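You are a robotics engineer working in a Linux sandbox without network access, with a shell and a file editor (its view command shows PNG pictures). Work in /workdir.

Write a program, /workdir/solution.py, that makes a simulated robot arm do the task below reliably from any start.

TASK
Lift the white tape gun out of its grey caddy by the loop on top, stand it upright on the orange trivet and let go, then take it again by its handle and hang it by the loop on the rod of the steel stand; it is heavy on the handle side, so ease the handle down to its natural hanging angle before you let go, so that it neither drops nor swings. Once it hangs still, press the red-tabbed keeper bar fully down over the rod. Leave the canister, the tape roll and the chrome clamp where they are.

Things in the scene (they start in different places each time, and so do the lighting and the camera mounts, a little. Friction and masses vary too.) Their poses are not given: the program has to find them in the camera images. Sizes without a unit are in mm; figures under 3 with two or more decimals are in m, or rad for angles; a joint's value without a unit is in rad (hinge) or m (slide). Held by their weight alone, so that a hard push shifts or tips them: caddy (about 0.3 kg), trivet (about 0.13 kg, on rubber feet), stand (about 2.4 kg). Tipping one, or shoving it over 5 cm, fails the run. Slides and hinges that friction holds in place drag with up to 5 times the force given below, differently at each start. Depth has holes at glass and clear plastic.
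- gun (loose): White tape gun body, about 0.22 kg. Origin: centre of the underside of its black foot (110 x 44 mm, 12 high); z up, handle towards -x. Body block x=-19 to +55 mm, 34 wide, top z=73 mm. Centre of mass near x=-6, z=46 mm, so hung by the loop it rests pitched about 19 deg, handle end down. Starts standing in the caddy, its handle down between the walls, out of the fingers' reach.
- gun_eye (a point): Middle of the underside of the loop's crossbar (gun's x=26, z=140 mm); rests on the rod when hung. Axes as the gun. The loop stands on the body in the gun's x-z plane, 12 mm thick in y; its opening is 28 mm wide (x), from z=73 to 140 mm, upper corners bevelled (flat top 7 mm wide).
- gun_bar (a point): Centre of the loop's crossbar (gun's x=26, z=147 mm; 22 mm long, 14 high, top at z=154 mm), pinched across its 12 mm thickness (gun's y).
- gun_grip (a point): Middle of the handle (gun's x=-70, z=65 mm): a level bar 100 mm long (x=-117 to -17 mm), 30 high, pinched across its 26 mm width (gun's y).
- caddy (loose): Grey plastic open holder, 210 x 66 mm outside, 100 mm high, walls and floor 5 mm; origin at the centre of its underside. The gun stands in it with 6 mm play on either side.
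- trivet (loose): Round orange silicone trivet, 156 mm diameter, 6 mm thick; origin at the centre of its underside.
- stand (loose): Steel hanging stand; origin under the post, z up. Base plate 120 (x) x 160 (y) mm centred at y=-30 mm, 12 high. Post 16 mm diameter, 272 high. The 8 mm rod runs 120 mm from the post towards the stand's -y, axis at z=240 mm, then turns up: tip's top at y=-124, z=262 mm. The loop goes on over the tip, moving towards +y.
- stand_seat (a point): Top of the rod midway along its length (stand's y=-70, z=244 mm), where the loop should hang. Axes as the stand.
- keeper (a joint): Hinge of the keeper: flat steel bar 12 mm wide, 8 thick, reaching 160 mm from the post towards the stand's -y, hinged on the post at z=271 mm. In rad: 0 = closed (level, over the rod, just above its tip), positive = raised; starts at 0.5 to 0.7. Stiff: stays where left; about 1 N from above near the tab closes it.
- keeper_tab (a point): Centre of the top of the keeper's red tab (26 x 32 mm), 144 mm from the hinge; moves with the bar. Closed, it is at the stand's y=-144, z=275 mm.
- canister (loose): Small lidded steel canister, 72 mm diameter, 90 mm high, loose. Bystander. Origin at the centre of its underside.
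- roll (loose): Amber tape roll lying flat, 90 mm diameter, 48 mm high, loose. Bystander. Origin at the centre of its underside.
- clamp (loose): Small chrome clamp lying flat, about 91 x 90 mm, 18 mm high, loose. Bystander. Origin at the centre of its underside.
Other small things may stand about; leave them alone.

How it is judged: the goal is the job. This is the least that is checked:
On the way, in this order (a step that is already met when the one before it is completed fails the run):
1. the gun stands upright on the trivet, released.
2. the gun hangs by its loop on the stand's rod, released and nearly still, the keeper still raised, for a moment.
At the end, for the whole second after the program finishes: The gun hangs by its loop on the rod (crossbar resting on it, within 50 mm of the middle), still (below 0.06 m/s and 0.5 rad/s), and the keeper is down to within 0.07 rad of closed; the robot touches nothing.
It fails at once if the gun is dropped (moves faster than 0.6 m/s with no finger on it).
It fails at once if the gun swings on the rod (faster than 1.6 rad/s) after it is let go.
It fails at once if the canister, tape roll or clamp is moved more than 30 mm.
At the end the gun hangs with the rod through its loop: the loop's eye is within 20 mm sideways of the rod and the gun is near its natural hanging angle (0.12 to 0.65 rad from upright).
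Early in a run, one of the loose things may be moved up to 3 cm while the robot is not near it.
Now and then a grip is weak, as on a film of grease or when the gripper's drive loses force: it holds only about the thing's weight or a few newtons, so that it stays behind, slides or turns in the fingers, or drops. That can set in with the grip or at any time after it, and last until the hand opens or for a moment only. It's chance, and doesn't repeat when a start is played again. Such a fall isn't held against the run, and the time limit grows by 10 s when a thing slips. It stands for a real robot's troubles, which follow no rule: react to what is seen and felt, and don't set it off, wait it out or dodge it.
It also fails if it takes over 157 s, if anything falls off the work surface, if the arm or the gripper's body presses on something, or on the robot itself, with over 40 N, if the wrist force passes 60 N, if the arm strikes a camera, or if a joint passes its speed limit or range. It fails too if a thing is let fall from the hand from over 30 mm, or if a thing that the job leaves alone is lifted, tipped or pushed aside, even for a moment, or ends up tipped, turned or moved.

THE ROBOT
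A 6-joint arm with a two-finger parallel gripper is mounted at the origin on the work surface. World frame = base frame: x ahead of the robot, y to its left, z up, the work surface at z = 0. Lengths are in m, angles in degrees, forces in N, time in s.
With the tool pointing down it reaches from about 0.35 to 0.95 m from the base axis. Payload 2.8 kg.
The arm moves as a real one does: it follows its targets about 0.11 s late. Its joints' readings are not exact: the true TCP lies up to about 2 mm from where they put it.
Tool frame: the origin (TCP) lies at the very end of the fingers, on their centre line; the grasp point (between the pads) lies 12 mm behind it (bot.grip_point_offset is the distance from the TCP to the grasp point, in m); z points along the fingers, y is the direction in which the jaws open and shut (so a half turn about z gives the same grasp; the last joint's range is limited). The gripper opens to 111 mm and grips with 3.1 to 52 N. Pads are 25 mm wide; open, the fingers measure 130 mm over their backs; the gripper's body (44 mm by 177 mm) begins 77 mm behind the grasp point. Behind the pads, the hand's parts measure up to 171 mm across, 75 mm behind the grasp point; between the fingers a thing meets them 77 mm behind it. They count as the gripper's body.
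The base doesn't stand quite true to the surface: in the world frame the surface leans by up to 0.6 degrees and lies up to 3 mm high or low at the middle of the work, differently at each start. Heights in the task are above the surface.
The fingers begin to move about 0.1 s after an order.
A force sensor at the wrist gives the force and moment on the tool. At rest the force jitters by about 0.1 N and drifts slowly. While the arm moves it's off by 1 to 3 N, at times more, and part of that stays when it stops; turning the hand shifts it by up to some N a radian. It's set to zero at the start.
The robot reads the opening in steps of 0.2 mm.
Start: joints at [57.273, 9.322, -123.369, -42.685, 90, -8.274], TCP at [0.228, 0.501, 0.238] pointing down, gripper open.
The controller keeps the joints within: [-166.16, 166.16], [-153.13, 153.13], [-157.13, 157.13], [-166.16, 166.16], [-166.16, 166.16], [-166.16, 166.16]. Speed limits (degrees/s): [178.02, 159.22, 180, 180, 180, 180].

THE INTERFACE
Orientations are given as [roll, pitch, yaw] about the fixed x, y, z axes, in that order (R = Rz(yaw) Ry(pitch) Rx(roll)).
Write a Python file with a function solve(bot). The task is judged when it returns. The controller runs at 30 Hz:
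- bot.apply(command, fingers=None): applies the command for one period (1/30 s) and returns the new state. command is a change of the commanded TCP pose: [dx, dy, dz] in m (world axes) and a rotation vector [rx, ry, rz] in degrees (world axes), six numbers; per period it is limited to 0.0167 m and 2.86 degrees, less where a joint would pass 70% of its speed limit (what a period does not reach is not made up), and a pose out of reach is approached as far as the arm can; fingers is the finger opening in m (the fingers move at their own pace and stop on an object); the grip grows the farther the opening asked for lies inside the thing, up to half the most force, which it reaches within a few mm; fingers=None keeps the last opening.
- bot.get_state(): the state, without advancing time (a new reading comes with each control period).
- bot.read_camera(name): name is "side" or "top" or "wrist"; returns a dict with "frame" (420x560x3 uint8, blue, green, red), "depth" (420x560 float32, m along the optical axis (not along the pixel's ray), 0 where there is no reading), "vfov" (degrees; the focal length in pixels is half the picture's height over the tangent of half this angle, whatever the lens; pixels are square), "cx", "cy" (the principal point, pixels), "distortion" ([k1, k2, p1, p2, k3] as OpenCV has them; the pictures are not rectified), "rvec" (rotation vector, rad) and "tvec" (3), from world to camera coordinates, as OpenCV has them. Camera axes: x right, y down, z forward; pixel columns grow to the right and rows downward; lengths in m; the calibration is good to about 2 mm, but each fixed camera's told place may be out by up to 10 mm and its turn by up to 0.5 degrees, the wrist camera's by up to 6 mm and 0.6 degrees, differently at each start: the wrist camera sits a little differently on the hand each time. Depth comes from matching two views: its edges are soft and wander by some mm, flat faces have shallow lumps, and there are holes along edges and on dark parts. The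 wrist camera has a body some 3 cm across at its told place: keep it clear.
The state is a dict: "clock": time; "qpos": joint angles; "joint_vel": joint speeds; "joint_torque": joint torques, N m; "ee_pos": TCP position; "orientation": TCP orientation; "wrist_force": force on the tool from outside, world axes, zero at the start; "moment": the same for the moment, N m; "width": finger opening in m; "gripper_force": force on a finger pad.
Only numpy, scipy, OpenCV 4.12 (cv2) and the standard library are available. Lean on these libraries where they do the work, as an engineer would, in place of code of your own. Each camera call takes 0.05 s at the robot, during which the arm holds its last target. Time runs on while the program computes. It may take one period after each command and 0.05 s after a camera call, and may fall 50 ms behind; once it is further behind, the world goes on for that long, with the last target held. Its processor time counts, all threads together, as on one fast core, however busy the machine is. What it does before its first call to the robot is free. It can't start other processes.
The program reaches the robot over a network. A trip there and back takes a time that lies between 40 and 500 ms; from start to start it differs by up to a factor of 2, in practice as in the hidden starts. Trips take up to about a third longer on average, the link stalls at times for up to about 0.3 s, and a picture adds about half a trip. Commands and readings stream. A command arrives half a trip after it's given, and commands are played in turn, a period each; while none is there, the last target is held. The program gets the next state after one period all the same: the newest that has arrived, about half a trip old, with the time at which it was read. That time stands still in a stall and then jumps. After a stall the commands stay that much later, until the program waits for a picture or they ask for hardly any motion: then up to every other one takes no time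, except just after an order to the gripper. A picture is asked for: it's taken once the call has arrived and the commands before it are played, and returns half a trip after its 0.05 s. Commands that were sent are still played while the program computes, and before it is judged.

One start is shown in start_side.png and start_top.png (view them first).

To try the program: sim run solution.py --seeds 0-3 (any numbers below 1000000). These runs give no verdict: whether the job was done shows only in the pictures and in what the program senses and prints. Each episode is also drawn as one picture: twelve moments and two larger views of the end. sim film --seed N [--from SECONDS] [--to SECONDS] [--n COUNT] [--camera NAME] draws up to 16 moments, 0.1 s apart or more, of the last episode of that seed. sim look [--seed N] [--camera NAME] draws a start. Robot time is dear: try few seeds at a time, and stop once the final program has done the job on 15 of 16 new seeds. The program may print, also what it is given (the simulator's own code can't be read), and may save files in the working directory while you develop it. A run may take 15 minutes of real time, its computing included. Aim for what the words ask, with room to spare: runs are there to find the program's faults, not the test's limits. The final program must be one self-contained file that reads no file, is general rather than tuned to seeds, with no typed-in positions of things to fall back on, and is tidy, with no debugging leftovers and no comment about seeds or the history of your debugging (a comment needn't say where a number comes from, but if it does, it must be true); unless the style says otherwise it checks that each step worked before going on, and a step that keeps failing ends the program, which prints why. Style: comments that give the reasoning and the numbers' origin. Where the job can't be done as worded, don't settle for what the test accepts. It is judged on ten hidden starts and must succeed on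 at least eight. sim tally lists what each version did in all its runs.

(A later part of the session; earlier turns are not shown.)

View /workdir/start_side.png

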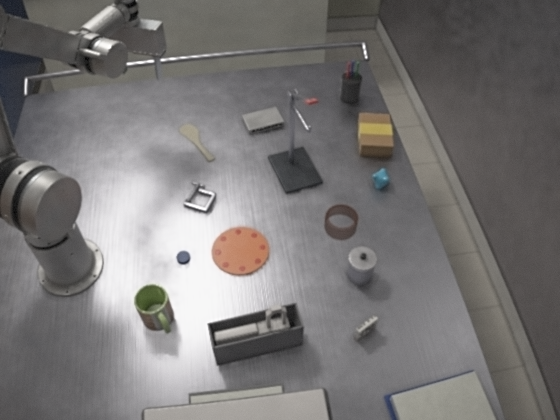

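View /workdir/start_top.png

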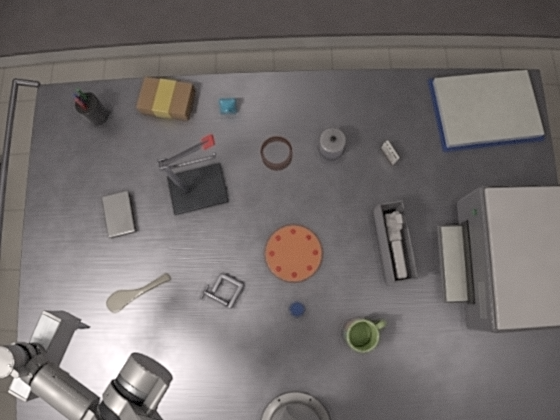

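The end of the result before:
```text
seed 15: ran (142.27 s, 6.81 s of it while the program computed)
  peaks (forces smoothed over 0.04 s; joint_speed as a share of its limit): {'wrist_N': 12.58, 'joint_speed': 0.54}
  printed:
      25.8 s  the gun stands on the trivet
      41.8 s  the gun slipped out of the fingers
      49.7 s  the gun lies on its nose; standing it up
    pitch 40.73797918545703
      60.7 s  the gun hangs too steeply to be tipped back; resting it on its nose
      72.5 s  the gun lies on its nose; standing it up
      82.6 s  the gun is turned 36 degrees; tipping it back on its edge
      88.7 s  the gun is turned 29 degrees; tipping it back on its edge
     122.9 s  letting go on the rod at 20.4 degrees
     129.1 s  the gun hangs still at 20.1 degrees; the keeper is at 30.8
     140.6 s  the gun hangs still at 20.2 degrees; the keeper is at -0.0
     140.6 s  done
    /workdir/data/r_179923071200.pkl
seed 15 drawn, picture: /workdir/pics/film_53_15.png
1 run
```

```bash
cd /workdir; md5sum solution.py; sim run solution.py --seeds 300-307 | grep -v drawn
```

```text
f84066e10c59fa2f8faae0cf7b752722  solution.py
seed 300: ran (73.13 s, 1.31 s of it while the program computed)
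  peaks (forces smoothed over 0.04 s; joint_speed as a share of its limit): {'wrist_N': 14.27, 'joint_speed': 0.55}
  printed:
      28.2 s  the gun stands on the trivet
      51.5 s  letting go on the rod at 20.4 degrees
      57.4 s  the gun hangs still at 20.7 degrees; the keeper is at 39.0
      71.5 s  the gun hangs still at 20.7 degrees; the keeper is at 0.5
      71.5 s  done
seed 301: ran (79.58 s, 0.8 s of it while the program computed)
  peaks (forces smoothed over 0.04 s; joint_speed as a share of its limit): {'wrist_N': 16.4, 'joint_speed': 0.54}
  printed:
      31.8 s  the gun stands on the trivet
      57.9 s  letting go on the rod at 20.7 degrees
      64.2 s  the gun hangs still at 20.5 degrees; the keeper is at 35.2
      77.8 s  the gun hangs still at 20.5 degrees; the keeper is at -0.1
      77.8 s  done
seed 302: ran (70.18 s, 0.87 s of it while the program computed)
  peaks (forces smoothed over 0.04 s; joint_speed as a share of its limit): {'wrist_N': 13.43, 'joint_speed': 0.55}
  printed:
      28.1 s  the gun stands on the trivet
      50.5 s  letting go on the rod at 20.5 degrees
      56.2 s  the gun hangs still at 21.0 degrees; the keeper is at 33.3
      68.5 s  the gun hangs still at 21.0 degrees; the keeper is at 0.2
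      68.5 s  done
seed 303: ran (93.05 s, 3.28 s of it while the program computed)
  peaks (forces smoothed over 0.04 s; joint_speed as a share of its limit): {'wrist_N': 16.12, 'joint_speed': 0.54}
  printed:
      14.3 s  the gun is turned -6 degrees; tipping it back on its edge
      21.8 s  the gun has moved in the fingers
      46.2 s  the gun stands on the trivet
      71.8 s  letting go on the rod at 20.7 degrees
      78.4 s  the gun hangs still at 21.0 degrees; the keeper is at 28.8
      91.3 s  the gun hangs still at 21.1 degrees; the keeper is at 0.2
      91.3 s  done
seed 304: ran (73.24 s, 2.23 s of it while the program computed)
  peaks (forces smoothed over 0.04 s; joint_speed as a share of its limit): {'wrist_N': 13.93, 'joint_speed': 0.54}
  printed:
      29.4 s  the gun stands on the trivet
      53.1 s  letting go on the rod at 20.4 degrees
      59.0 s  the gun hangs still at 20.5 degrees; the keeper is at 33.8
      71.5 s  the gun hangs still at 20.4 degrees; the keeper is at 0.2
      71.5 s  done
seed 305: ran (75.92 s, 1.94 s of it while the program computed)
  peaks (forces smoothed over 0.04 s; joint_speed as a share of its limit): {'wrist_N': 13.74, 'joint_speed': 0.55}
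  printed:
      30.2 s  the gun stands on the trivet
      55.1 s  letting go on the rod at 20.5 degrees
      61.4 s  the gun hangs still at 20.2 degrees; the keeper is at 32.3
      74.1 s  the gun hangs still at 20.2 degrees; the keeper is at 0.1
      74.1 s  done
seed 306: ran (72.9 s, 0.69 s of it while the program computed)
  peaks (forces smoothed over 0.04 s; joint_speed as a share of its limit): {'wrist_N': 12.2, 'joint_speed': 0.54}
  printed:
      28.9 s  the gun stands on the trivet
      52.4 s  letting go on the rod at 20.6 degrees
      58.2 s  the gun hangs still at 20.8 degrees; the keeper is at 34.8
      71.2 s  the gun hangs still at 20.8 degrees; the keeper is at 0.2
      71.2 s  done
seed 307: ran (74.18 s, 1.1 s of it while the program computed)
  peaks (forces smoothed over 0.04 s; joint_speed as a share of its limit): {'wrist_N': 11.66, 'joint_speed': 0.55}
  printed:
      29.1 s  the gun stands on the trivet
      54.0 s  letting go on the rod at 20.5 degrees
      60.2 s  the gun hangs still at 20.6 degrees; the keeper is at 31.4
      72.4 s  the gun hangs still at 20.6 degrees; the keeper is at 0.3
      72.4 s  done
8 run
```

```bash
cd /workdir; sim run solution.py --seeds 308-315; sim tally | tail -8
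```

```text
seed 308: ran (87.23 s, 4.09 s of it while the program computed)
  peaks (forces smoothed over 0.04 s; joint_speed as a share of its limit): {'wrist_N': 12.47, 'joint_speed': 0.54}
  printed:
      13.0 s  the gun is turned -12 degrees; tipping it back on its edge
      20.5 s  the gun has moved in the fingers
      44.8 s  the gun stands on the trivet
      66.8 s  letting go on the rod at 20.6 degrees
      72.5 s  the gun hangs still at 21.1 degrees; the keeper is at 32.4
      85.6 s  the gun hangs still at 21.1 degrees; the keeper is at 0.0
      85.6 s  done
seed 309: ran (99.47 s, 7.02 s of it while the program computed)
  peaks (forces smoothed over 0.04 s; joint_speed as a share of its limit): {'wrist_N': 12.37, 'joint_speed': 0.54}
  printed:
      15.3 s  the gun is turned -10 degrees; tipping it back on its edge
      23.5 s  the gun has moved in the fingers
      51.1 s  the gun stands on the trivet
      78.8 s  letting go on the rod at 20.3 degrees
      85.0 s  the gun hangs still at 20.4 degrees; the keeper is at 35.2
      97.6 s  the gun hangs still at 20.4 degrees; the keeper is at -0.2
      97.6 s  done
seed 310: ran (76.04 s, 2.34 s of it while the program computed)
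  peaks (forces smoothed over 0.04 s; joint_speed as a share of its limit): {'wrist_N': 14.94, 'joint_speed': 0.55}
  printed:
      30.8 s  the gun stands on the trivet
      55.8 s  letting go on the rod at 20.6 degrees
      62.0 s  the gun hangs still at 20.3 degrees; the keeper is at 34.7
      74.2 s  the gun hangs still at 20.5 degrees; the keeper is at 0.7
      74.2 s  done
seed 311: ran (79.58 s, 0.94 s of it while the program computed)
  peaks (forces smoothed over 0.04 s; joint_speed as a share of its limit): {'wrist_N': 16.55, 'joint_speed': 0.54}
  printed:
      30.6 s  the gun stands on the trivet
      57.0 s  letting go on the rod at 20.7 degrees
      63.4 s  the gun hangs still at 21.0 degrees; the keeper is at 33.3
      77.8 s  the gun hangs still at 21.0 degrees; the keeper is at 0.2
      77.8 s  done
seed 312: ran (75.76 s, 0.64 s of it while the program computed)
  peaks (forces smoothed over 0.04 s; joint_speed as a share of its limit): {'wrist_N': 14.08, 'joint_speed': 0.55}
  printed:
      29.2 s  the gun stands on the trivet
      54.2 s  letting go on the rod at 20.5 degrees
      60.4 s  the gun hangs still at 20.7 degrees; the keeper is at 37.8
      73.9 s  the gun hangs still at 20.7 degrees; the keeper is at 0.3
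      73.9 s  done
seed 313: ran (77.82 s, 2.19 s of it while the program computed)
  peaks (forces smoothed over 0.04 s; joint_speed as a share of its limit): {'wrist_N': 13.71, 'joint_speed': 0.55}
  printed:
      31.1 s  the gun stands on the trivet
      56.8 s  letting go on the rod at 20.3 degrees
      63.0 s  the gun hangs still at 20.9 degrees; the keeper is at 34.8
      76.0 s  the gun hangs still at 20.9 degrees; the keeper is at 0.7
      76.0 s  done
seed 314: ran (79.49 s, 5.71 s of it while the program computed)
  peaks (forces smoothed over 0.04 s; joint_speed as a share of its limit): {'wrist_N': 13.62, 'joint_speed': 0.54}
  printed:
      33.4 s  the gun stands on the trivet
      57.6 s  letting go on the rod at 20.5 degrees
      64.2 s  the gun hangs still at 20.8 degrees; the keeper is at 35.6
      77.6 s  the gun hangs still at 20.8 degrees; the keeper is at 0.0
      77.6 s  done
seed 315: ran (72.22 s, 1.66 s of it while the program computed)
  peaks (forces smoothed over 0.04 s; joint_speed as a share of its limit): {'wrist_N': 13.68, 'joint_speed': 0.55}
  printed:
      28.0 s  the gun stands on the trivet
      52.3 s  letting go on the rod at 20.5 degrees
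      58.0 s  the gun hangs still at 20.5 degrees; the keeper is at 38.9
      70.3 s  the gun hangs still at 20.6 degrees; the keeper is at -0.2
      70.3 s  done
seed 308 drawn, picture: /workdir/pics/film_69_308.png
seed 309 drawn, picture: /workdir/pics/film_69_309.png
seed 310 drawn, picture: /workdir/pics/film_69_310.png
seed 311 drawn, picture: /workdir/pics/film_69_311.png
seed 312 drawn, picture: /workdir/pics/film_69_312.png
seed 313 drawn, picture: /workdir/pics/film_69_313.png
seed 314 drawn, picture: /workdir/pics/film_69_314.png
seed 315 drawn, picture: /workdir/pics/film_69_315.png
8 run
version 22, solution.py: 8 runs, on seeds 100-107; peak wrist force 15 N, highest fall 0 mm, largest shift of a thing to be left alone 0 mm
version 23, dev.py: 2 runs, on seeds 103-104; peak wrist force 16 N, highest fall 0 mm, largest shift of a thing to be left alone 0 mm
version 24, dev.py: 1 runs, on seeds 15; peak wrist force 8 N, highest fall 0 mm, largest shift of a thing to be left alone 0 mm
version 25, dev.py: 1 runs, on seeds 15; peak wrist force 11 N, highest fall 0 mm, largest shift of a thing to be left alone 0 mm
version 26, solution.py: 8 runs, on seeds 200-207; peak wrist force 19 N, highest fall 0 mm, largest shift of a thing to be left alone 2 mm
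version 27, dev.py: 1 runs, on seeds 15; peak wrist force 22 N, highest fall 0 mm, largest shift of a thing to be left alone 0 mm
version 28, dev.py: 1 runs, on seeds 15; peak wrist force 13 N, highest fall 4 mm, largest shift of a thing to be left alone 0 mm
version 29, solution.py as it stands: 16 runs, on seeds 300-315; peak wrist force 17 N, highest fall 0 mm, largest shift of a thing to be left alone 8 mm
```

```bash
cd /workdir; md5sum solution.py; sim tally | tail -30; ls pics | tail -40; sim film --seed 308 --from 0 --to 90 --n 16 --camera top
```

```bash
cd /workdir; cat solution.py
```

```text
f84066e10c59fa2f8faae0cf7b752722  solution.py
versions 1-17: 26 runs
version 18, dev.py: 1 runs, on seeds 16; peak wrist force 17 N, highest fall 1 mm, largest shift of a thing to be left alone 0 mm
version 19, dev.py: 1 runs, on seeds 15; peak wrist force 13 N, highest fall 0 mm, largest shift of a thing to be left alone 0 mm
version 20, dev.py: 2 runs, on seeds 15-16; peak wrist force 13 N, highest fall 0 mm, largest shift of a thing to be left alone 0 mm
version 21, dev.py: 1 runs, on seeds 15; peak wrist force 3 N, highest fall 0 mm, largest shift of a thing to be left alone 0 mm
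version 22, solution.py: 8 runs, on seeds 100-107; peak wrist force 15 N, highest fall 0 mm, largest shift of a thing to be left alone 0 mm
version 23, dev.py: 2 runs, on seeds 103-104; peak wrist force 16 N, highest fall 0 mm, largest shift of a thing to be left alone 0 mm
version 24, dev.py: 1 runs, on seeds 15; peak wrist force 8 N, highest fall 0 mm, largest shift of a thing to be left alone 0 mm
version 25, dev.py: 1 runs, on seeds 15; peak wrist force 11 N, highest fall 0 mm, largest shift of a thing to be left alone 0 mm
version 26, solution.py: 8 runs, on seeds 200-207; peak wrist force 19 N, highest fall 0 mm, largest shift of a thing to be left alone 2 mm
version 27, dev.py: 1 runs, on seeds 15; peak wrist force 22 N, highest fall 0 mm, largest shift of a thing to be left alone 0 mm
version 28, dev.py: 1 runs, on seeds 15; peak wrist force 13 N, highest fall 4 mm, largest shift of a thing to be left alone 0 mm
version 29, solution.py as it stands: 16 runs, on seeds 300-315; peak wrist force 17 N, highest fall 0 mm, largest shift of a thing to be left alone 8 mm
film_51_202.png
film_51_203.png
film_51_204.png
film_51_205.png
film_51_206.png
film_51_207.png
film_52_15.png
film_53_15.png
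film_5_0.png
film_5_1.png
film_5_2.png
film_61_300.png
film_61_301.png
film_61_302.png
film_61_303.png
film_61_304.png
film_61_305.png
film_61_306.png
film_61_307.png
film_69_308.png
film_69_309.png
film_69_310.png
film_69_311.png
film_69_312.png
film_69_313.png
film_69_314.png
film_69_315.png
film_7_0.png
film_7_1.png
film_8_1.png
look_1.png
look_2.png
look_3.png
look_4.png
look_5.png
look_6.png
look_7.png
look_8.png
part_0_2.png
part_1_14.png
picture: /workdir/pics/part_2_308.png
```

```text
"""Take the tape gun from its caddy to the trivet, hang it on the stand, close the keeper.

The top camera (up to 10 mm off) only says where to look. Whatever is touched is measured just
before with the wrist camera, by fitting its known shape to the depth picture. After every
release the gun is found afresh and the next step is chosen from where it really is, so the
same loop does the job and recovers from slips.

Poses are 4x4 matrices. Lengths are in m and angles in degrees, except that shapes are written
in mm. Sizes are those of the task description unless a comment says otherwise.
"""
import cv2
import numpy as np
from scipy.optimize import least_squares
from scipy.spatial import cKDTree
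from scipy.spatial.transform import Rotation

inv = np.linalg.inv
norm = np.linalg.norm


class Failure(Exception):
    """The job cannot go on."""


class Setback(Exception):
    """A step did not work, but can be tried again."""


class Dropped(Exception):
    """The gun is no longer between the fingers."""


# ---------------------------------------------------------------- poses and shapes

def mm(*values):
    return np.array(values, float) / 1000


def frame(position=(0, 0, 0), roll=0.0, pitch=0.0, yaw=0.0):
    pose = np.eye(4)
    pose[:3, :3] = Rotation.from_euler("xyz", (roll, pitch, yaw), degrees=True).as_matrix()
    pose[:3, 3] = position
    return pose


def turned_about(point, rotvec):
    """The motion that turns by a rotation vector (degrees) about a point."""
    motion = np.eye(4)
    motion[:3, :3] = Rotation.from_rotvec(rotvec, degrees=True).as_matrix()
    motion[:3, 3] = point - motion[:3, :3] @ point
    return motion


def transform(pose, points):
    return points @ pose[:3, :3].T + pose[:3, 3]


def raised(pose, height):
    return frame((0, 0, height)) @ pose


def heading(vector):
    return np.degrees(np.arctan2(vector[1], vector[0]))


def lean(pose):
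    """Angle between a pose's z axis and the vertical."""
    return np.degrees(np.arccos(np.clip(pose[2, 2], -1, 1)))


def wrapped(angle):
    return (angle + 180) % 360 - 180


def pointing_down(position, yaw=0.0, tilt=0.0):
    """Tool pose with the camera side towards `yaw` and the wrist leaning back from it by `tilt`."""
    return frame(position, 180, -tilt, yaw)


def box(x, y, z, rounding=0):
    """Part of a Shape, from three (low, high) ranges and the radius of its edges, in mm."""
    low, high = mm(x, y, z).T
    return frame((low + high) / 2), (high - low) / 2 - rounding / 1000, rounding / 1000


def strut(start, end, half_width=0, half_depth=0, radius=0):
    """Part of a Shape: a square or round bar between two points, in mm."""
    start, end = mm(start, end)
    along = end - start
    slope = np.degrees(np.arccos(along[2] / norm(along)))
    return (frame((start + end) / 2, 0, slope, heading(along)),
            np.append(mm(half_width, half_depth), norm(along) / 2), radius / 1000)


class Shape:
    """A union of rounded boxes."""

    def __init__(self, *parts):
        poses, halves, radii = zip(*parts)
        self.poses = np.array(poses)
        self.halves = np.array(halves)[:, None]
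        self.radii = np.array(radii)[:, None]

    def distance(self, points, pose=np.eye(4)):
        """Signed distance of points from the surface of the shape placed at `pose`."""
        parts = pose @ self.poses
        excess = np.abs((points - parts[:, None, :3, 3]) @ parts[:, :3, :3]) - self.halves
        signed = norm(np.maximum(excess, 0), axis=2) + np.minimum(excess.max(axis=2), 0)
        return (signed - self.radii).min(axis=0)

    def skin(self, low, high):
        """The points of a 3 mm grid (corners in mm) that lie just under the surface."""
        axes = [np.arange(a, b, 3) / 1000 for a, b in zip(low, high)]
        grid = np.stack(np.meshgrid(*axes), axis=-1).reshape(-1, 3)
        return grid[np.abs(self.distance(grid) + 0.0014) < 0.0015]


# The loop's legs, the side discs and the rounding were measured in wrist depth pictures.
GUN = Shape(box((-55, 55), (-22, 22), (0, 12), 2),       # foot
            box((-19, 55), (-17, 17), (8, 73), 5),       # body
            box((-1, 37), (-20, 20), (26, 63), 3),       # discs on its sides
            box((-117, -17), (-13, 13), (50, 80), 5),    # handle
            box((3.5, 12), (-6, 6), (70, 134)), box((40, 48.5), (-6, 6), (70, 134)),
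            strut((7, 0, 132), (18, 0, 143), 4, 6), strut((45, 0, 132), (34, 0, 143), 4, 6),
            box((15, 37), (-6, 6), (140, 154)))          # crossbar
GUN_SKIN = GUN.skin((-116, -21, 1), (56, 22, 155))
GUN_MIDDLE = mm(-6, 0, 65)

STAND_BARS = [((0, 0, 12), (0, 0, 264), 8),              # post: its ends and its radius
              ((0, 0, 240), (0, -120, 240), 4),          # rod
              ((0, -120, 240), (0, -124, 258), 4)]       # upturned tip
STAND_AXES = Shape(*(strut(start, end) for start, end, _ in STAND_BARS))
STAND = Shape(*(strut(start, end, radius=radius) for start, end, radius in STAND_BARS))
STAND_SKIN = STAND.skin((-9, -129, 150), (10, 10, 263))
HINGE = frame(mm(0, 0, 271))
TAB = mm(0, -144, 4)                                     # in the keeper's frame, from the hinge
TRIVET_RADIUS = 0.078


def hand_shape(opening):
    """Envelope of the hand in the tool frame. The wrist's 50 mm radius is a generous guess."""
    inner = opening * 500
    return Shape(box((-13, 13), (inner, inner + 10), (-88, 0)),
                 box((-13, 13), (-inner - 10, -inner), (-88, 0)),
                 box((-22, 22), (-89, 89), (-150, -85)),
                 strut((65, -6, -160), (65, -6, -165), radius=21),  # camera, with its 6 mm of play
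                 strut((0, 0, -180), (0, 0, -280), radius=50))


# ---------------------------------------------------------------- the arm

RATE = 30
JOINT_RANGE = np.array([166.16, 153.13, 157.13, 166.16, 166.16, 166.16])
JOINT_SPEED = np.array([178.02, 159.22, 180, 180, 180, 180])
# Link lengths, fitted to logged joint angles and TCP poses.
SHOULDER, UPPER_ARM, FOREARM, WRIST, TOOL, SIDE_OFFSET = 0.2974, 0.4162, 0.3506, 0.2192, 0.2319, 0.0792
TOOL_AXES = np.array([[0, -1, 0], [0, 0, -1], [1, 0, 0]])


def joint_angles(poses):
    """Inverse kinematics, in the elbow-up posture that the arm starts in. NaN if out of reach."""
    poses = np.reshape(poses, (-1, 4, 4))
    x, y, z = (poses[:, :3, 3] - TOOL * poses[:, :3, 2]).T
    with np.errstate(invalid="ignore"):
        radial = np.sqrt(np.maximum(x ** 2 + y ** 2 - SIDE_OFFSET ** 2, 0))
        q1 = np.arctan2(y, x) - np.arctan2(SIDE_OFFSET, radial)
        wrist = Rotation.from_euler("z", -q1[:, None]) * Rotation.from_matrix(poses[:, :3, :3] @ TOOL_AXES.T)
        slope, q5, minus_q6 = wrist.as_euler("YZY").T
        out, up = radial - WRIST * np.sin(slope), z - SHOULDER - WRIST * np.cos(slope)
        bend = np.arccos((out ** 2 + up ** 2 - UPPER_ARM ** 2 - FOREARM ** 2) / (2 * UPPER_ARM * FOREARM))
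    q2 = np.arctan2(out, up) - np.arctan2(FOREARM * np.sin(bend), UPPER_ARM + FOREARM * np.cos(bend))
    return wrapped(np.degrees(np.column_stack([q1, q2, -bend, slope - q2 - bend, q5, -minus_q6])))


def reachable(poses, margin, floor=0.16):
    """Joints `margin` inside their range, and the fourth, which sinks as the hand leans, above `floor`.

    Its housing looks about 60 mm in radius, so 0.16 m clears things 100 mm high.
    """
    joints = joint_angles(poses)
    q2, q3 = np.radians(joints[:, 1:3].T)
    height = SHOULDER + UPPER_ARM * np.cos(q2) + FOREARM * np.cos(q2 - q3)
    return bool(np.all(np.abs(joints) < JOINT_RANGE - margin) and np.all(height > floor))


def between(start, end, count):
    """Poses along a straight move, without its start. The hand spins the way its last joint can."""
    share = np.arange(1, count + 1) / count
    first, last = (Rotation.from_matrix(p[:3, :3]).as_euler("xyz", degrees=True) for p in (start, end))
    change = wrapped(last - first)
    q_first, q_last = joint_angles([start, end])
    spin = (q_last[0] - q_last[5]) - (q_first[0] - q_first[5])     # yaw is about q1 - q6
    if abs(spin - change[2]) > 180:
        change[2] += 360 * np.sign(spin)
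    poses = np.tile(np.eye(4), (count, 1, 1))
    poses[:, :3, :3] = Rotation.from_euler("xyz", first + np.outer(share, change), degrees=True).as_matrix()
    poses[:, :3, 3] = start[:3, 3] + np.outer(share, end[:3, 3] - start[:3, 3])
    return poses


class Arm:
    """Streams smooth moves, and keeps track of the commanded pose, which the robot does not report."""

    def __init__(self, bot):
        self.bot = bot
        self.state = bot.get_state()
        self.target = frame(self.state["ee_pos"], *self.state["orientation"])
        self.opening = self.state["width"]
        self.held_width = None       # set while the gun is gripped

    def step(self, pose):
        turn = Rotation.from_matrix(pose[:3, :3] @ self.target[:3, :3].T).as_rotvec(degrees=True)
        self.state = self.bot.apply(np.append(pose[:3, 3] - self.target[:3, 3], turn), self.opening)
        self.target = pose
        if self.held_width and self.state["width"] < self.held_width - 0.005:
            self.held_width = None
            raise Dropped("the gun slipped out of the fingers")

    def wait(self, seconds):
        for _ in range(round(seconds * RATE)):
            self.step(self.target)

    def settle(self):
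        """Wait until the readings, which are up to a network trip late, show the move as done."""
        for _ in range(round(1.5 * RATE)):
            self.step(self.target)
            if norm(self.state["ee_pos"] - self.target[:3, 3]) < 0.0006 and norm(self.state["joint_vel"]) < 1.5:
                return

    def move(self, *waypoints, speed=0.3, limit=25.0):
        """Pass through the waypoints. A change of wrist force over `limit` is a collision: back off."""
        path = [self.target]
        for waypoint in waypoints:
            path.extend(between(path[-1], waypoint, max(2, 24 // len(waypoints))))
        path = np.array(path)
        if not reachable(path[1:], margin=0.5, floor=0.11):
            raise Failure(f"the arm cannot reach {np.round(path[-1, :3, 3], 3)} from where it is")
        # Time per piece: the controller clips at 70% of a joint's speed and 86 degrees/s of the
        # tool, and what is clipped is lost, so stay at 55% and 75 degrees/s.
        turns = Rotation.from_matrix(path[:, :3, :3])
        turn = (turns[1:] * turns[:-1].inv()).as_rotvec(degrees=True)
        shift = np.diff(path[:, :3, 3], axis=0)
        joint_time = (np.abs(np.diff(joint_angles(path), axis=0)) / (0.55 * JOINT_SPEED)).max(axis=1)
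        times = np.max([norm(shift, axis=1) / speed, norm(turn, axis=1) / min(75, 450 * speed), joint_time], axis=0)
        times = np.append(0, np.cumsum(times + 1e-6))
        # Constant pace, smoothed by a 0.4 s window so that the gun is not jerked in the fingers.
        pace = np.convolve(np.ones(int(times[-1] * RATE) + 1), np.hanning(14)[1:-1])
        place = np.interp(np.cumsum(pace) / pace.sum() * times[-1], times, np.arange(len(path)))
        piece = np.minimum(place.astype(int), len(shift) - 1)
        part = (place - piece)[:, None]
        poses = path[piece]
        poses[:, :3, 3] += part * shift[piece]
        poses[:, :3, :3] = (Rotation.from_rotvec(part * turn[piece], degrees=True) * turns[piece]).as_matrix()
        start_force = self.state["wrist_force"]
        for count, pose in enumerate(poses):
            self.step(pose)
            if norm(self.state["wrist_force"] - start_force) > limit:
                # Retrace 0.8 s of the move: more than the readings can be behind the commands.
                for earlier in poses[max(count - 24, 0):count][::-1]:
                    self.step(earlier)
                raise Setback("the hand ran into something")

    def touch_down(self, travel, force):
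        """Creep down until the wrist feels `force` more from below, by `travel` at most.

        A touch is reported up to 0.7 s late and the arm is stiff (about 8 N/mm, measured), so
        it creeps at 2 mm/s, and then goes back to where the touch was read.
        """
        self.settle()
        readings = []
        for _ in range(5):
            self.step(self.target)
            readings.append(self.state["wrist_force"][2])
        sag = self.target[2, 3] - self.state["ee_pos"][2]
        creep = 0.002 / RATE
        steps = round(travel / creep)
        for count in range(steps + 20):                            # 20 more for the last readings to arrive
            self.step(raised(self.target, -creep if count < steps else 0))
            if self.state["wrist_force"][2] - np.mean(readings) > force:
                self.step(raised(self.target, max(self.state["ee_pos"][2] + sag - self.target[2, 3], 0)))
                return

    def grip(self, width):
        """Close with full force on a part of known width."""
        self.opening = max(width - 0.012, 0.0)
        widths = []
        for _ in range(3 * RATE):
            self.step(self.target)
            widths.append(self.state["width"])
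            if len(widths) > 6 and widths[-1] < width + 0.004 and np.ptp(widths[-6:]) < 0.0003:
                break
        if abs(widths[-1] - width) > 0.004:
            raise Setback(f"the fingers closed to {widths[-1] * 1000:.0f} mm instead of {width * 1000:.0f} mm")
        self.held_width = widths[-1]

    def slacken(self, force):
        """Grip with only `force`. Measured: 12 N at 0.2 mm inside the width read, and 34 N more per mm."""
        self.opening = self.held_width - 0.0002
        self.wait(1.0)
        self.opening += max(self.state["gripper_force"] - force, 0) / 34000
        self.wait(0.3)

    def release(self, opening, seconds):
        """Let the grip fade first, so that the pads brake whatever settling is left, then open."""
        if self.held_width:
            width, self.held_width = self.held_width, None
            for self.opening in np.linspace(max(self.opening, width - 0.0007), width + 0.0005, round(seconds * RATE)):
                self.step(self.target)
        self.opening = opening
        self.wait(0.5)


# ---------------------------------------------------------------- seeing

class View:
    """A picture with its pixels placed in the world."""

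    ray_cache = {}

    def __init__(self, name, picture, correction=np.eye(4)):
        self.depth = picture["depth"]
        self.hsv = cv2.cvtColor(picture["frame"], cv2.COLOR_BGR2HSV)
        rows, columns = self.depth.shape
        focal = rows / 2 / np.tan(np.radians(picture["vfov"] / 2))
        self.lens = (np.array([[focal, 0, picture["cx"]], [0, focal, picture["cy"]], [0, 0, 1]]),
                     np.asarray(picture["distortion"], float))
        if name not in self.ray_cache:
            pixels = np.indices((columns, rows), dtype=float).T.reshape(-1, 1, 2)
            flat = cv2.undistortPoints(pixels, *self.lens).reshape(rows, columns, 2)
            self.ray_cache[name] = np.dstack([flat, np.ones((rows, columns))])
        self.rays = self.ray_cache[name]
< truncated lines 332-897 >
...t upright and least twisted."""
        grasps = [grasp for grasp in grasps if grasp_room(gun, grasp, self.nearby) > 0.003]
        if not grasps:
            raise Failure("the gun lies where the hand cannot get at it")
        return min(grasps, key=lambda grasp: abs(joint_angles(gun @ grasp.tool)[0, 5]) - 8 * lean(gun @ grasp.tool))

    # ---- to the trivet

    def spot_on_trivet(self, grasp):
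        """Upright pose on the trivet, turned so that there is room to take the gun by the handle.

        Pointing at the base, the handle may be too near for the elbow's range; elsewhere the
        caddy or the stand may be in the way. Of the turns with 30 mm of room, the least is taken.
        """
        obstacles = around(np.vstack([self.clutter, self.nearby]), self.trivet[:2], 0.27)[::3]
        options = []
        for turn in range(-150, 151, 15):
            spot = frame(self.trivet, yaw=heading(self.trivet) + turn)
            # 8 degrees of joint range in hand, so that it still does if the gun lands a little off.
            room = min(0.03, clearance(GUN, [spot], obstacles),
                       *(grasp_room(spot, each, obstacles, margin=8) for each in (grasp, HANDLE_GRASP)))
            options.append((room - abs(turn) * 5e-5, spot))
        score, spot = max(options, key=lambda option: option[0])
        if score < 0:
            raise Failure("there is no room to stand the gun on the trivet")
        return spot

    def carry(self, gun, tool):
        """Bring the gun, just lifted 20 mm from `gun`, to 50 mm above the hand pose `tool` on the trivet."""
        arm = self.arm
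        # Over the caddy's 100 mm, with 40 mm more in case the gun slides and turns in the fingers.
        # By the stand there is no room for that, nor for turning: come away low and straight first.
        by_stand = self.safe_height(gun, arm.target) > 0.3
        height = 0.05 if by_stand else 0.14
        arm.move(raised(arm.target, height - 0.02), speed=0.15, limit=12)
        if by_stand:
            arm.move(frame((self.trivet - gun[:3, 3]) * (1, 1, 0)) @ arm.target, speed=0.15, limit=12)
        arm.move(raised(tool, height), speed=0.25)
        arm.move(raised(tool, 0.05), speed=0.2)

    def carry_by_loop(self, gun):
        grasp = self.pick_grasp(gun, LOOP_GRASPS)
        spot = self.spot_on_trivet(grasp)
        gun = self.take(gun, grasp)
        # Check the hold while a fall would still be harmless.
        self.arm.move(raised(self.arm.target, 0.02), speed=0.08, limit=12)
        _, _, held = self.check_hand(grasp, walls=True, low=True)
        if grasp.slipped(held) and lean(gun) < 5:
            self.lower(gun, held)
            self.arm.release(grasp.opening, 0.4)
            raise Setback("the gun has moved in the fingers")
        self.carry(gun, spot @ grasp.tool)
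        view, _, held = self.check_hand(grasp)
        self.update_trivet(view)
        if norm(self.trivet - spot[:3, 3]) > 0.015:                # it has been moved: plan again
            spot = self.spot_on_trivet(grasp)
        spot[:3, 3] = self.trivet
        self.arm.move(raised(spot, 0.045) @ grasp.tool, speed=0.15)
        self.set_down(spot, grasp, held)

    def carry_from_nose(self, gun):
        """A gun on its nose skids rather than tips: take its handle and turn it halfway with the hand."""
        pitch = nose_down(gun)
        # The hand's lean towards the loop when it takes the gun, and away from it when it sets it down.
        for forward, back in ((40, 15), (20, 35), (0, 50), (-15, 50)):
            first, last = handle_grasp(-70, pitch - forward), handle_grasp(-70, back)
            if grasp_room(gun, first, self.nearby) > 0.003:
                break
        else:
            raise Failure("the gun lies where the hand cannot get at it")
        spot = self.spot_on_trivet(last)
        self.take(gun, first)
        self.arm.move(raised(self.arm.target, 0.02), speed=0.08, limit=12)
        self.carry(gun, spot @ turned_about(mm(55, 0, 0), (0, pitch - forward - back, 0)) @ first.tool)
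        self.set_down(spot, last, self.check_hand(last)[2])

    def stands_on_trivet(self, gun):
        """The foot's corners are 59 mm from its centre, which leaves 19 mm on the trivet."""
        return lean(gun) < 5 and norm(gun[:2, 3] - self.trivet[:2]) < 0.019

    # ---- onto the rod

    def hang_yaw(self):
        """The gun hangs across the rod, its handle on the robot's side."""
        across = self.stand[:3, 0]
        return heading(across * np.sign(across @ self.stand[:3, 3]))

    def on_rod(self, y, point, pitch=0.0):
        """The gun's pose with its `point` on the rod's axis at the stand's y (mm), handle down by `pitch`."""
        return frame(transform(self.stand, mm(0, y, 240)), 0, -pitch, self.hang_yaw()) @ frame(-point)

    def rod_at_loop(self, gun):
        """The stand's y (mm) of the loop, and the rod's axis there in the gun's frame."""
        y = transform(inv(self.stand) @ gun, ROD_IN_LOOP)[1] * 1000
        return y, transform(inv(gun) @ self.stand, mm(0, y, 240))

    def threaded(self, gun):
        """Whether the loop is past the tip, with the rod in its opening."""
        y, (x, _, z) = self.rod_at_loop(gun)
        return -118 < y < -15 and 0.01 < x < 0.042 and 0.073 < z < 0.144

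    def firm_hold(self, low=False):
        """As check_hand, for the handle, but the gun must still be as it was taken."""
        view, points, held = self.check_hand(HANDLE_GRASP, low=low)
        if HANDLE_GRASP.slipped(held):
            raise Setback("the gun has moved in the fingers")
        return view, points, held

    def thread(self, gun):
        """Lift the gun from where it stands and pass the loop, upright, over the tip."""
        arm = self.arm
        arm.move(raised(arm.target, 0.02), speed=0.08)
        _, _, held = self.firm_hold(low=True)
        # With the loop 26 mm short of the tip, the camera sees both in one picture, and its own
        # error drops out of the 10 mm of play that the rod has on either side.
        before_tip = self.on_rod(-160, THREAD_IN_LOOP)
        if self.safe_height(gun, gun) > 0.3:                       # it stands under the stand's reach
            gun = frame(np.append(self.trivet[:2], gun[2, 3]), yaw=self.hang_yaw())
            arm.move(raised(gun, 0.03) @ inv(held), speed=0.15, limit=10)
        arm.move(raised(gun, before_tip[2, 3] - gun[2, 3]) @ inv(held), speed=0.2)
        arm.move(self.on_rod(-185, THREAD_IN_LOOP) @ inv(held), before_tip @ inv(held), speed=0.2)
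        view, points, held = self.firm_hold()
        stand = fit_stand(view, points[GUN.distance(points, view.tool @ held) > 0.008], self.stand)
        if stand is None:
            raise Setback("the rod is not where it was")
        self.stand = stand
        arm.move(self.on_rod(-145, THREAD_IN_LOOP) @ inv(held), speed=0.06)
        # Slowly past the tip, where about 7 N would rock the stand (24 N x 75 mm to the base's edge
        # / 250 mm up); then to the rod's middle, with the crossbar 10 mm clear.
        arm.move(self.on_rod(-105, THREAD_IN_LOOP) @ inv(held), speed=0.035, limit=5)
        arm.move(self.on_rod(-70, mm(26, 0, 126)) @ inv(held), speed=0.08, limit=6)

    def put_back(self, spot, held):
        """Stand the gun down again for a fresh grip: where it was if barely lifted, else on the trivet."""
        arm = self.arm
        if norm(transform(arm.target, PINCH) - transform(spot @ HANDLE_GRASP.tool, PINCH)) > 0.05:
            y = transform(inv(self.stand), arm.target[:3, 3])[1]   # first back along the rod's line
            arm.move(frame(self.stand[:3, 1] * min(-0.185 - y, 0)) @ arm.target, speed=0.06, limit=8)
            # A gun hanging steeply skids rather than tips, so the hand takes out up to 30 degrees.
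            more = np.clip(nose_down(arm.target @ held) - 35, 0, 30)
            leaning = handle_grasp(HANDLE_X, HANDLE_TILT + more)
            spot = self.spot_on_trivet(leaning)
            above = spot @ leaning.tool
            arm.move(raised(above, arm.target[2, 3] - above[2, 3]), speed=0.15)
            _, _, held = self.check_hand(HANDLE_GRASP)
        self.set_down(spot, HANDLE_GRASP, held)

    def ease_down(self, held):
        """Turn the gun about the rod to its hanging angle, the crossbar 3 mm clear, and seat it."""
        gun = self.arm.target @ held
        y, _ = self.rod_at_loop(gun)
        if y < -100:                                               # still beside the tip: clear it first
            self.arm.move(frame(self.stand[:3, 1] * (-100 - y) / 1000) @ self.arm.target, speed=0.035, limit=6)
            y = -100
        # The arm has no range to follow a gun that has turned far in the fingers: let that one
        # swivel back, carried by the rod.
        turned = nose_down(HANDLE_GRASP.tool @ held)
        back = turned if turned > 6 else 0.0
        if back:
            self.arm.slacken(13)                                   # half: the pads may be slippery
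        pinch = transform(inv(held), PINCH)
        self.arm.move(*(raised(self.on_rod(y + (-70 - y) * share, ROD_IN_LOOP, pitch), 0.003)
                        @ turned_about(pinch, (0, back * share, 0)) @ inv(held)
                        for share, pitch in zip(np.linspace(0, 1, 6), np.linspace(-nose_down(gun), HANG_ANGLE, 6))),
                      speed=0.06, limit=8)
        self.arm.touch_down(0.007, 1.2)

    def seated(self, gun, angle, distance):
        """Whether the gun is within `angle` of its hanging angle and `distance` of resting on the rod."""
        y, rod = self.rod_at_loop(gun)
        return abs(y + 70) < 45 and norm(rod - ROD_IN_LOOP) < distance and abs(nose_down(gun) + HANG_ANGLE) < angle

    def hang(self, gun):
        spot = self.take(gun, HANDLE_GRASP)
        try:
            self.thread(spot)
        except Setback as reason:
            self.say(reason)
        _, _, held = self.check_hand(HANDLE_GRASP)
        if not self.threaded(self.arm.target @ held):
            self.put_back(spot, held)
            raise Setback("the loop did not get onto the rod; the gun is set down again")
        for _ in range(3):
            try:
                self.ease_down(held)
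            except Setback as reason:
                self.say(reason)
            _, _, held = self.check_hand(HANDLE_GRASP)
            # As a 96 mm pendulum it peaks at about 10 rad/s per rad: 3 degrees off gives 0.5 rad/s.
            if self.seated(self.arm.target @ held, 3, 0.005):
                self.say(f"letting go on the rod at {-nose_down(self.arm.target @ held):.1f} degrees")
                return self.let_go(HANDLE_GRASP.opening, seconds=1.2)
        raise Failure("the gun cannot be seated on the rod")

    def hangs_still(self):
        """Measure the stand again. True once the gun is seen at rest on the rod, False if it is not there."""
        view, points = self.survey_stand(bare=False)
        guesses = [self.on_rod(y, ROD_IN_LOOP, HANG_ANGLE + swing) for y in (-70, -100) for swing in (0, -15, 15)]
        last, misses = None, 0
        for _ in range(30):
            gun = best_gun(view, points, guesses)
            if gun is None or not self.threaded(gun):
                gun, misses = None, misses + 1
                if misses == 3:
                    return False
            elif self.seated(gun, 8, 0.008) and last is not None and abs(nose_down(gun) - nose_down(last)) < 1:
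                self.say(f"the gun hangs still at {-nose_down(gun):.1f} degrees; the keeper is at {self.keeper:.1f}")
                return True
            last = gun
            view, points = self.look()
        raise Failure("the gun does not come to rest on the rod")

    def press_keeper(self):
        """Press the tab with the shut fingertips; the hand turns with the keeper so that they don't slide."""
        arm = self.arm

        def on_tab(angle, gap=0.0):
            yaw = self.hang_yaw() - heading(self.stand[:, 0])
            return self.keeper_pose(angle) @ pointing_down(TAB + (0, 0, gap), yaw)

        arm.opening = 0.0
        self.travel(on_tab(self.keeper, 0.05))
        arm.move(on_tab(self.keeper, 0.008), speed=0.1)
        # The hinge drags with up to 5 N. Stop 1.5 degrees (4 mm) short and find the end stop by feel.
        arm.move(*(on_tab(angle) for angle in np.linspace(self.keeper, 1.5, 8)), speed=0.05, limit=15)
        arm.touch_down(0.009, 6)
        arm.move(on_tab(0, 0.06), speed=0.1)

    # ---- the whole

    def get_gun_hung(self):
        """Do whatever the gun's place calls for next, until it hangs. Without mishap: two rounds."""
        near, radius, stood = self.caddy, 0.08, False
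        for _ in range(8):
            gun = self.survey_gun(near, radius)
            if not stood and self.stands_on_trivet(gun):
                self.say("the gun stands on the trivet")
                stood = True
            on_side = abs(gun[2, 1]) > 0.7
            to_hang = stood and lean(gun) < 5 and grasp_room(gun, HANDLE_GRASP, self.nearby) > 0.005
            try:
                if to_hang:
                    self.survey_stand(bare=True)
                    self.hang(gun)
                elif on_side:
                    self.say("the gun lies on its side; standing it up")
                    self.raise_from_side(gun)
                elif nose_down(gun) > 50:
                    self.say("the gun lies on its nose; standing it up")
                    self.carry_from_nose(gun)
                else:
                    self.carry_by_loop(gun)
                near = self.arm.target[:3, 3]
            except Dropped as reason:
                self.say(reason)
                near = self.arm.state["ee_pos"]
                self.let_go(HANDLE_GRASP.opening)
            except Setback as reason:
                self.say(reason)
                near = self.arm.target[:3, 3]
                if self.arm.held_width and not on_side:
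                    raise Failure("the way is blocked, with the gun in the air") from reason
                self.let_go(max(self.arm.state["width"] + 0.02, HANDLE_GRASP.opening))
            radius = 0.14
            at_rod = to_hang and norm(near - transform(self.stand, mm(0, -70, 200))) < 0.2
            if at_rod and self.hangs_still():
                return
        raise Failure("the gun is still not hung after eight rounds")

    def run(self):
        self.survey_stand(bare=True)
        self.get_gun_hung()
        for _ in range(3):
            try:
                self.press_keeper()
            except Setback as reason:
                self.say(reason)
            if not self.hangs_still():
                raise Failure("the gun is no longer on the rod")
            if self.keeper < 1.5:
                return self.say("done")
        raise Failure(f"the keeper stays {self.keeper:.0f} degrees open")


def solve(bot):
    try:
        Job(bot).run()
    except (Failure, Setback) as reason:
        print(f"Stopped: {reason}.")
```

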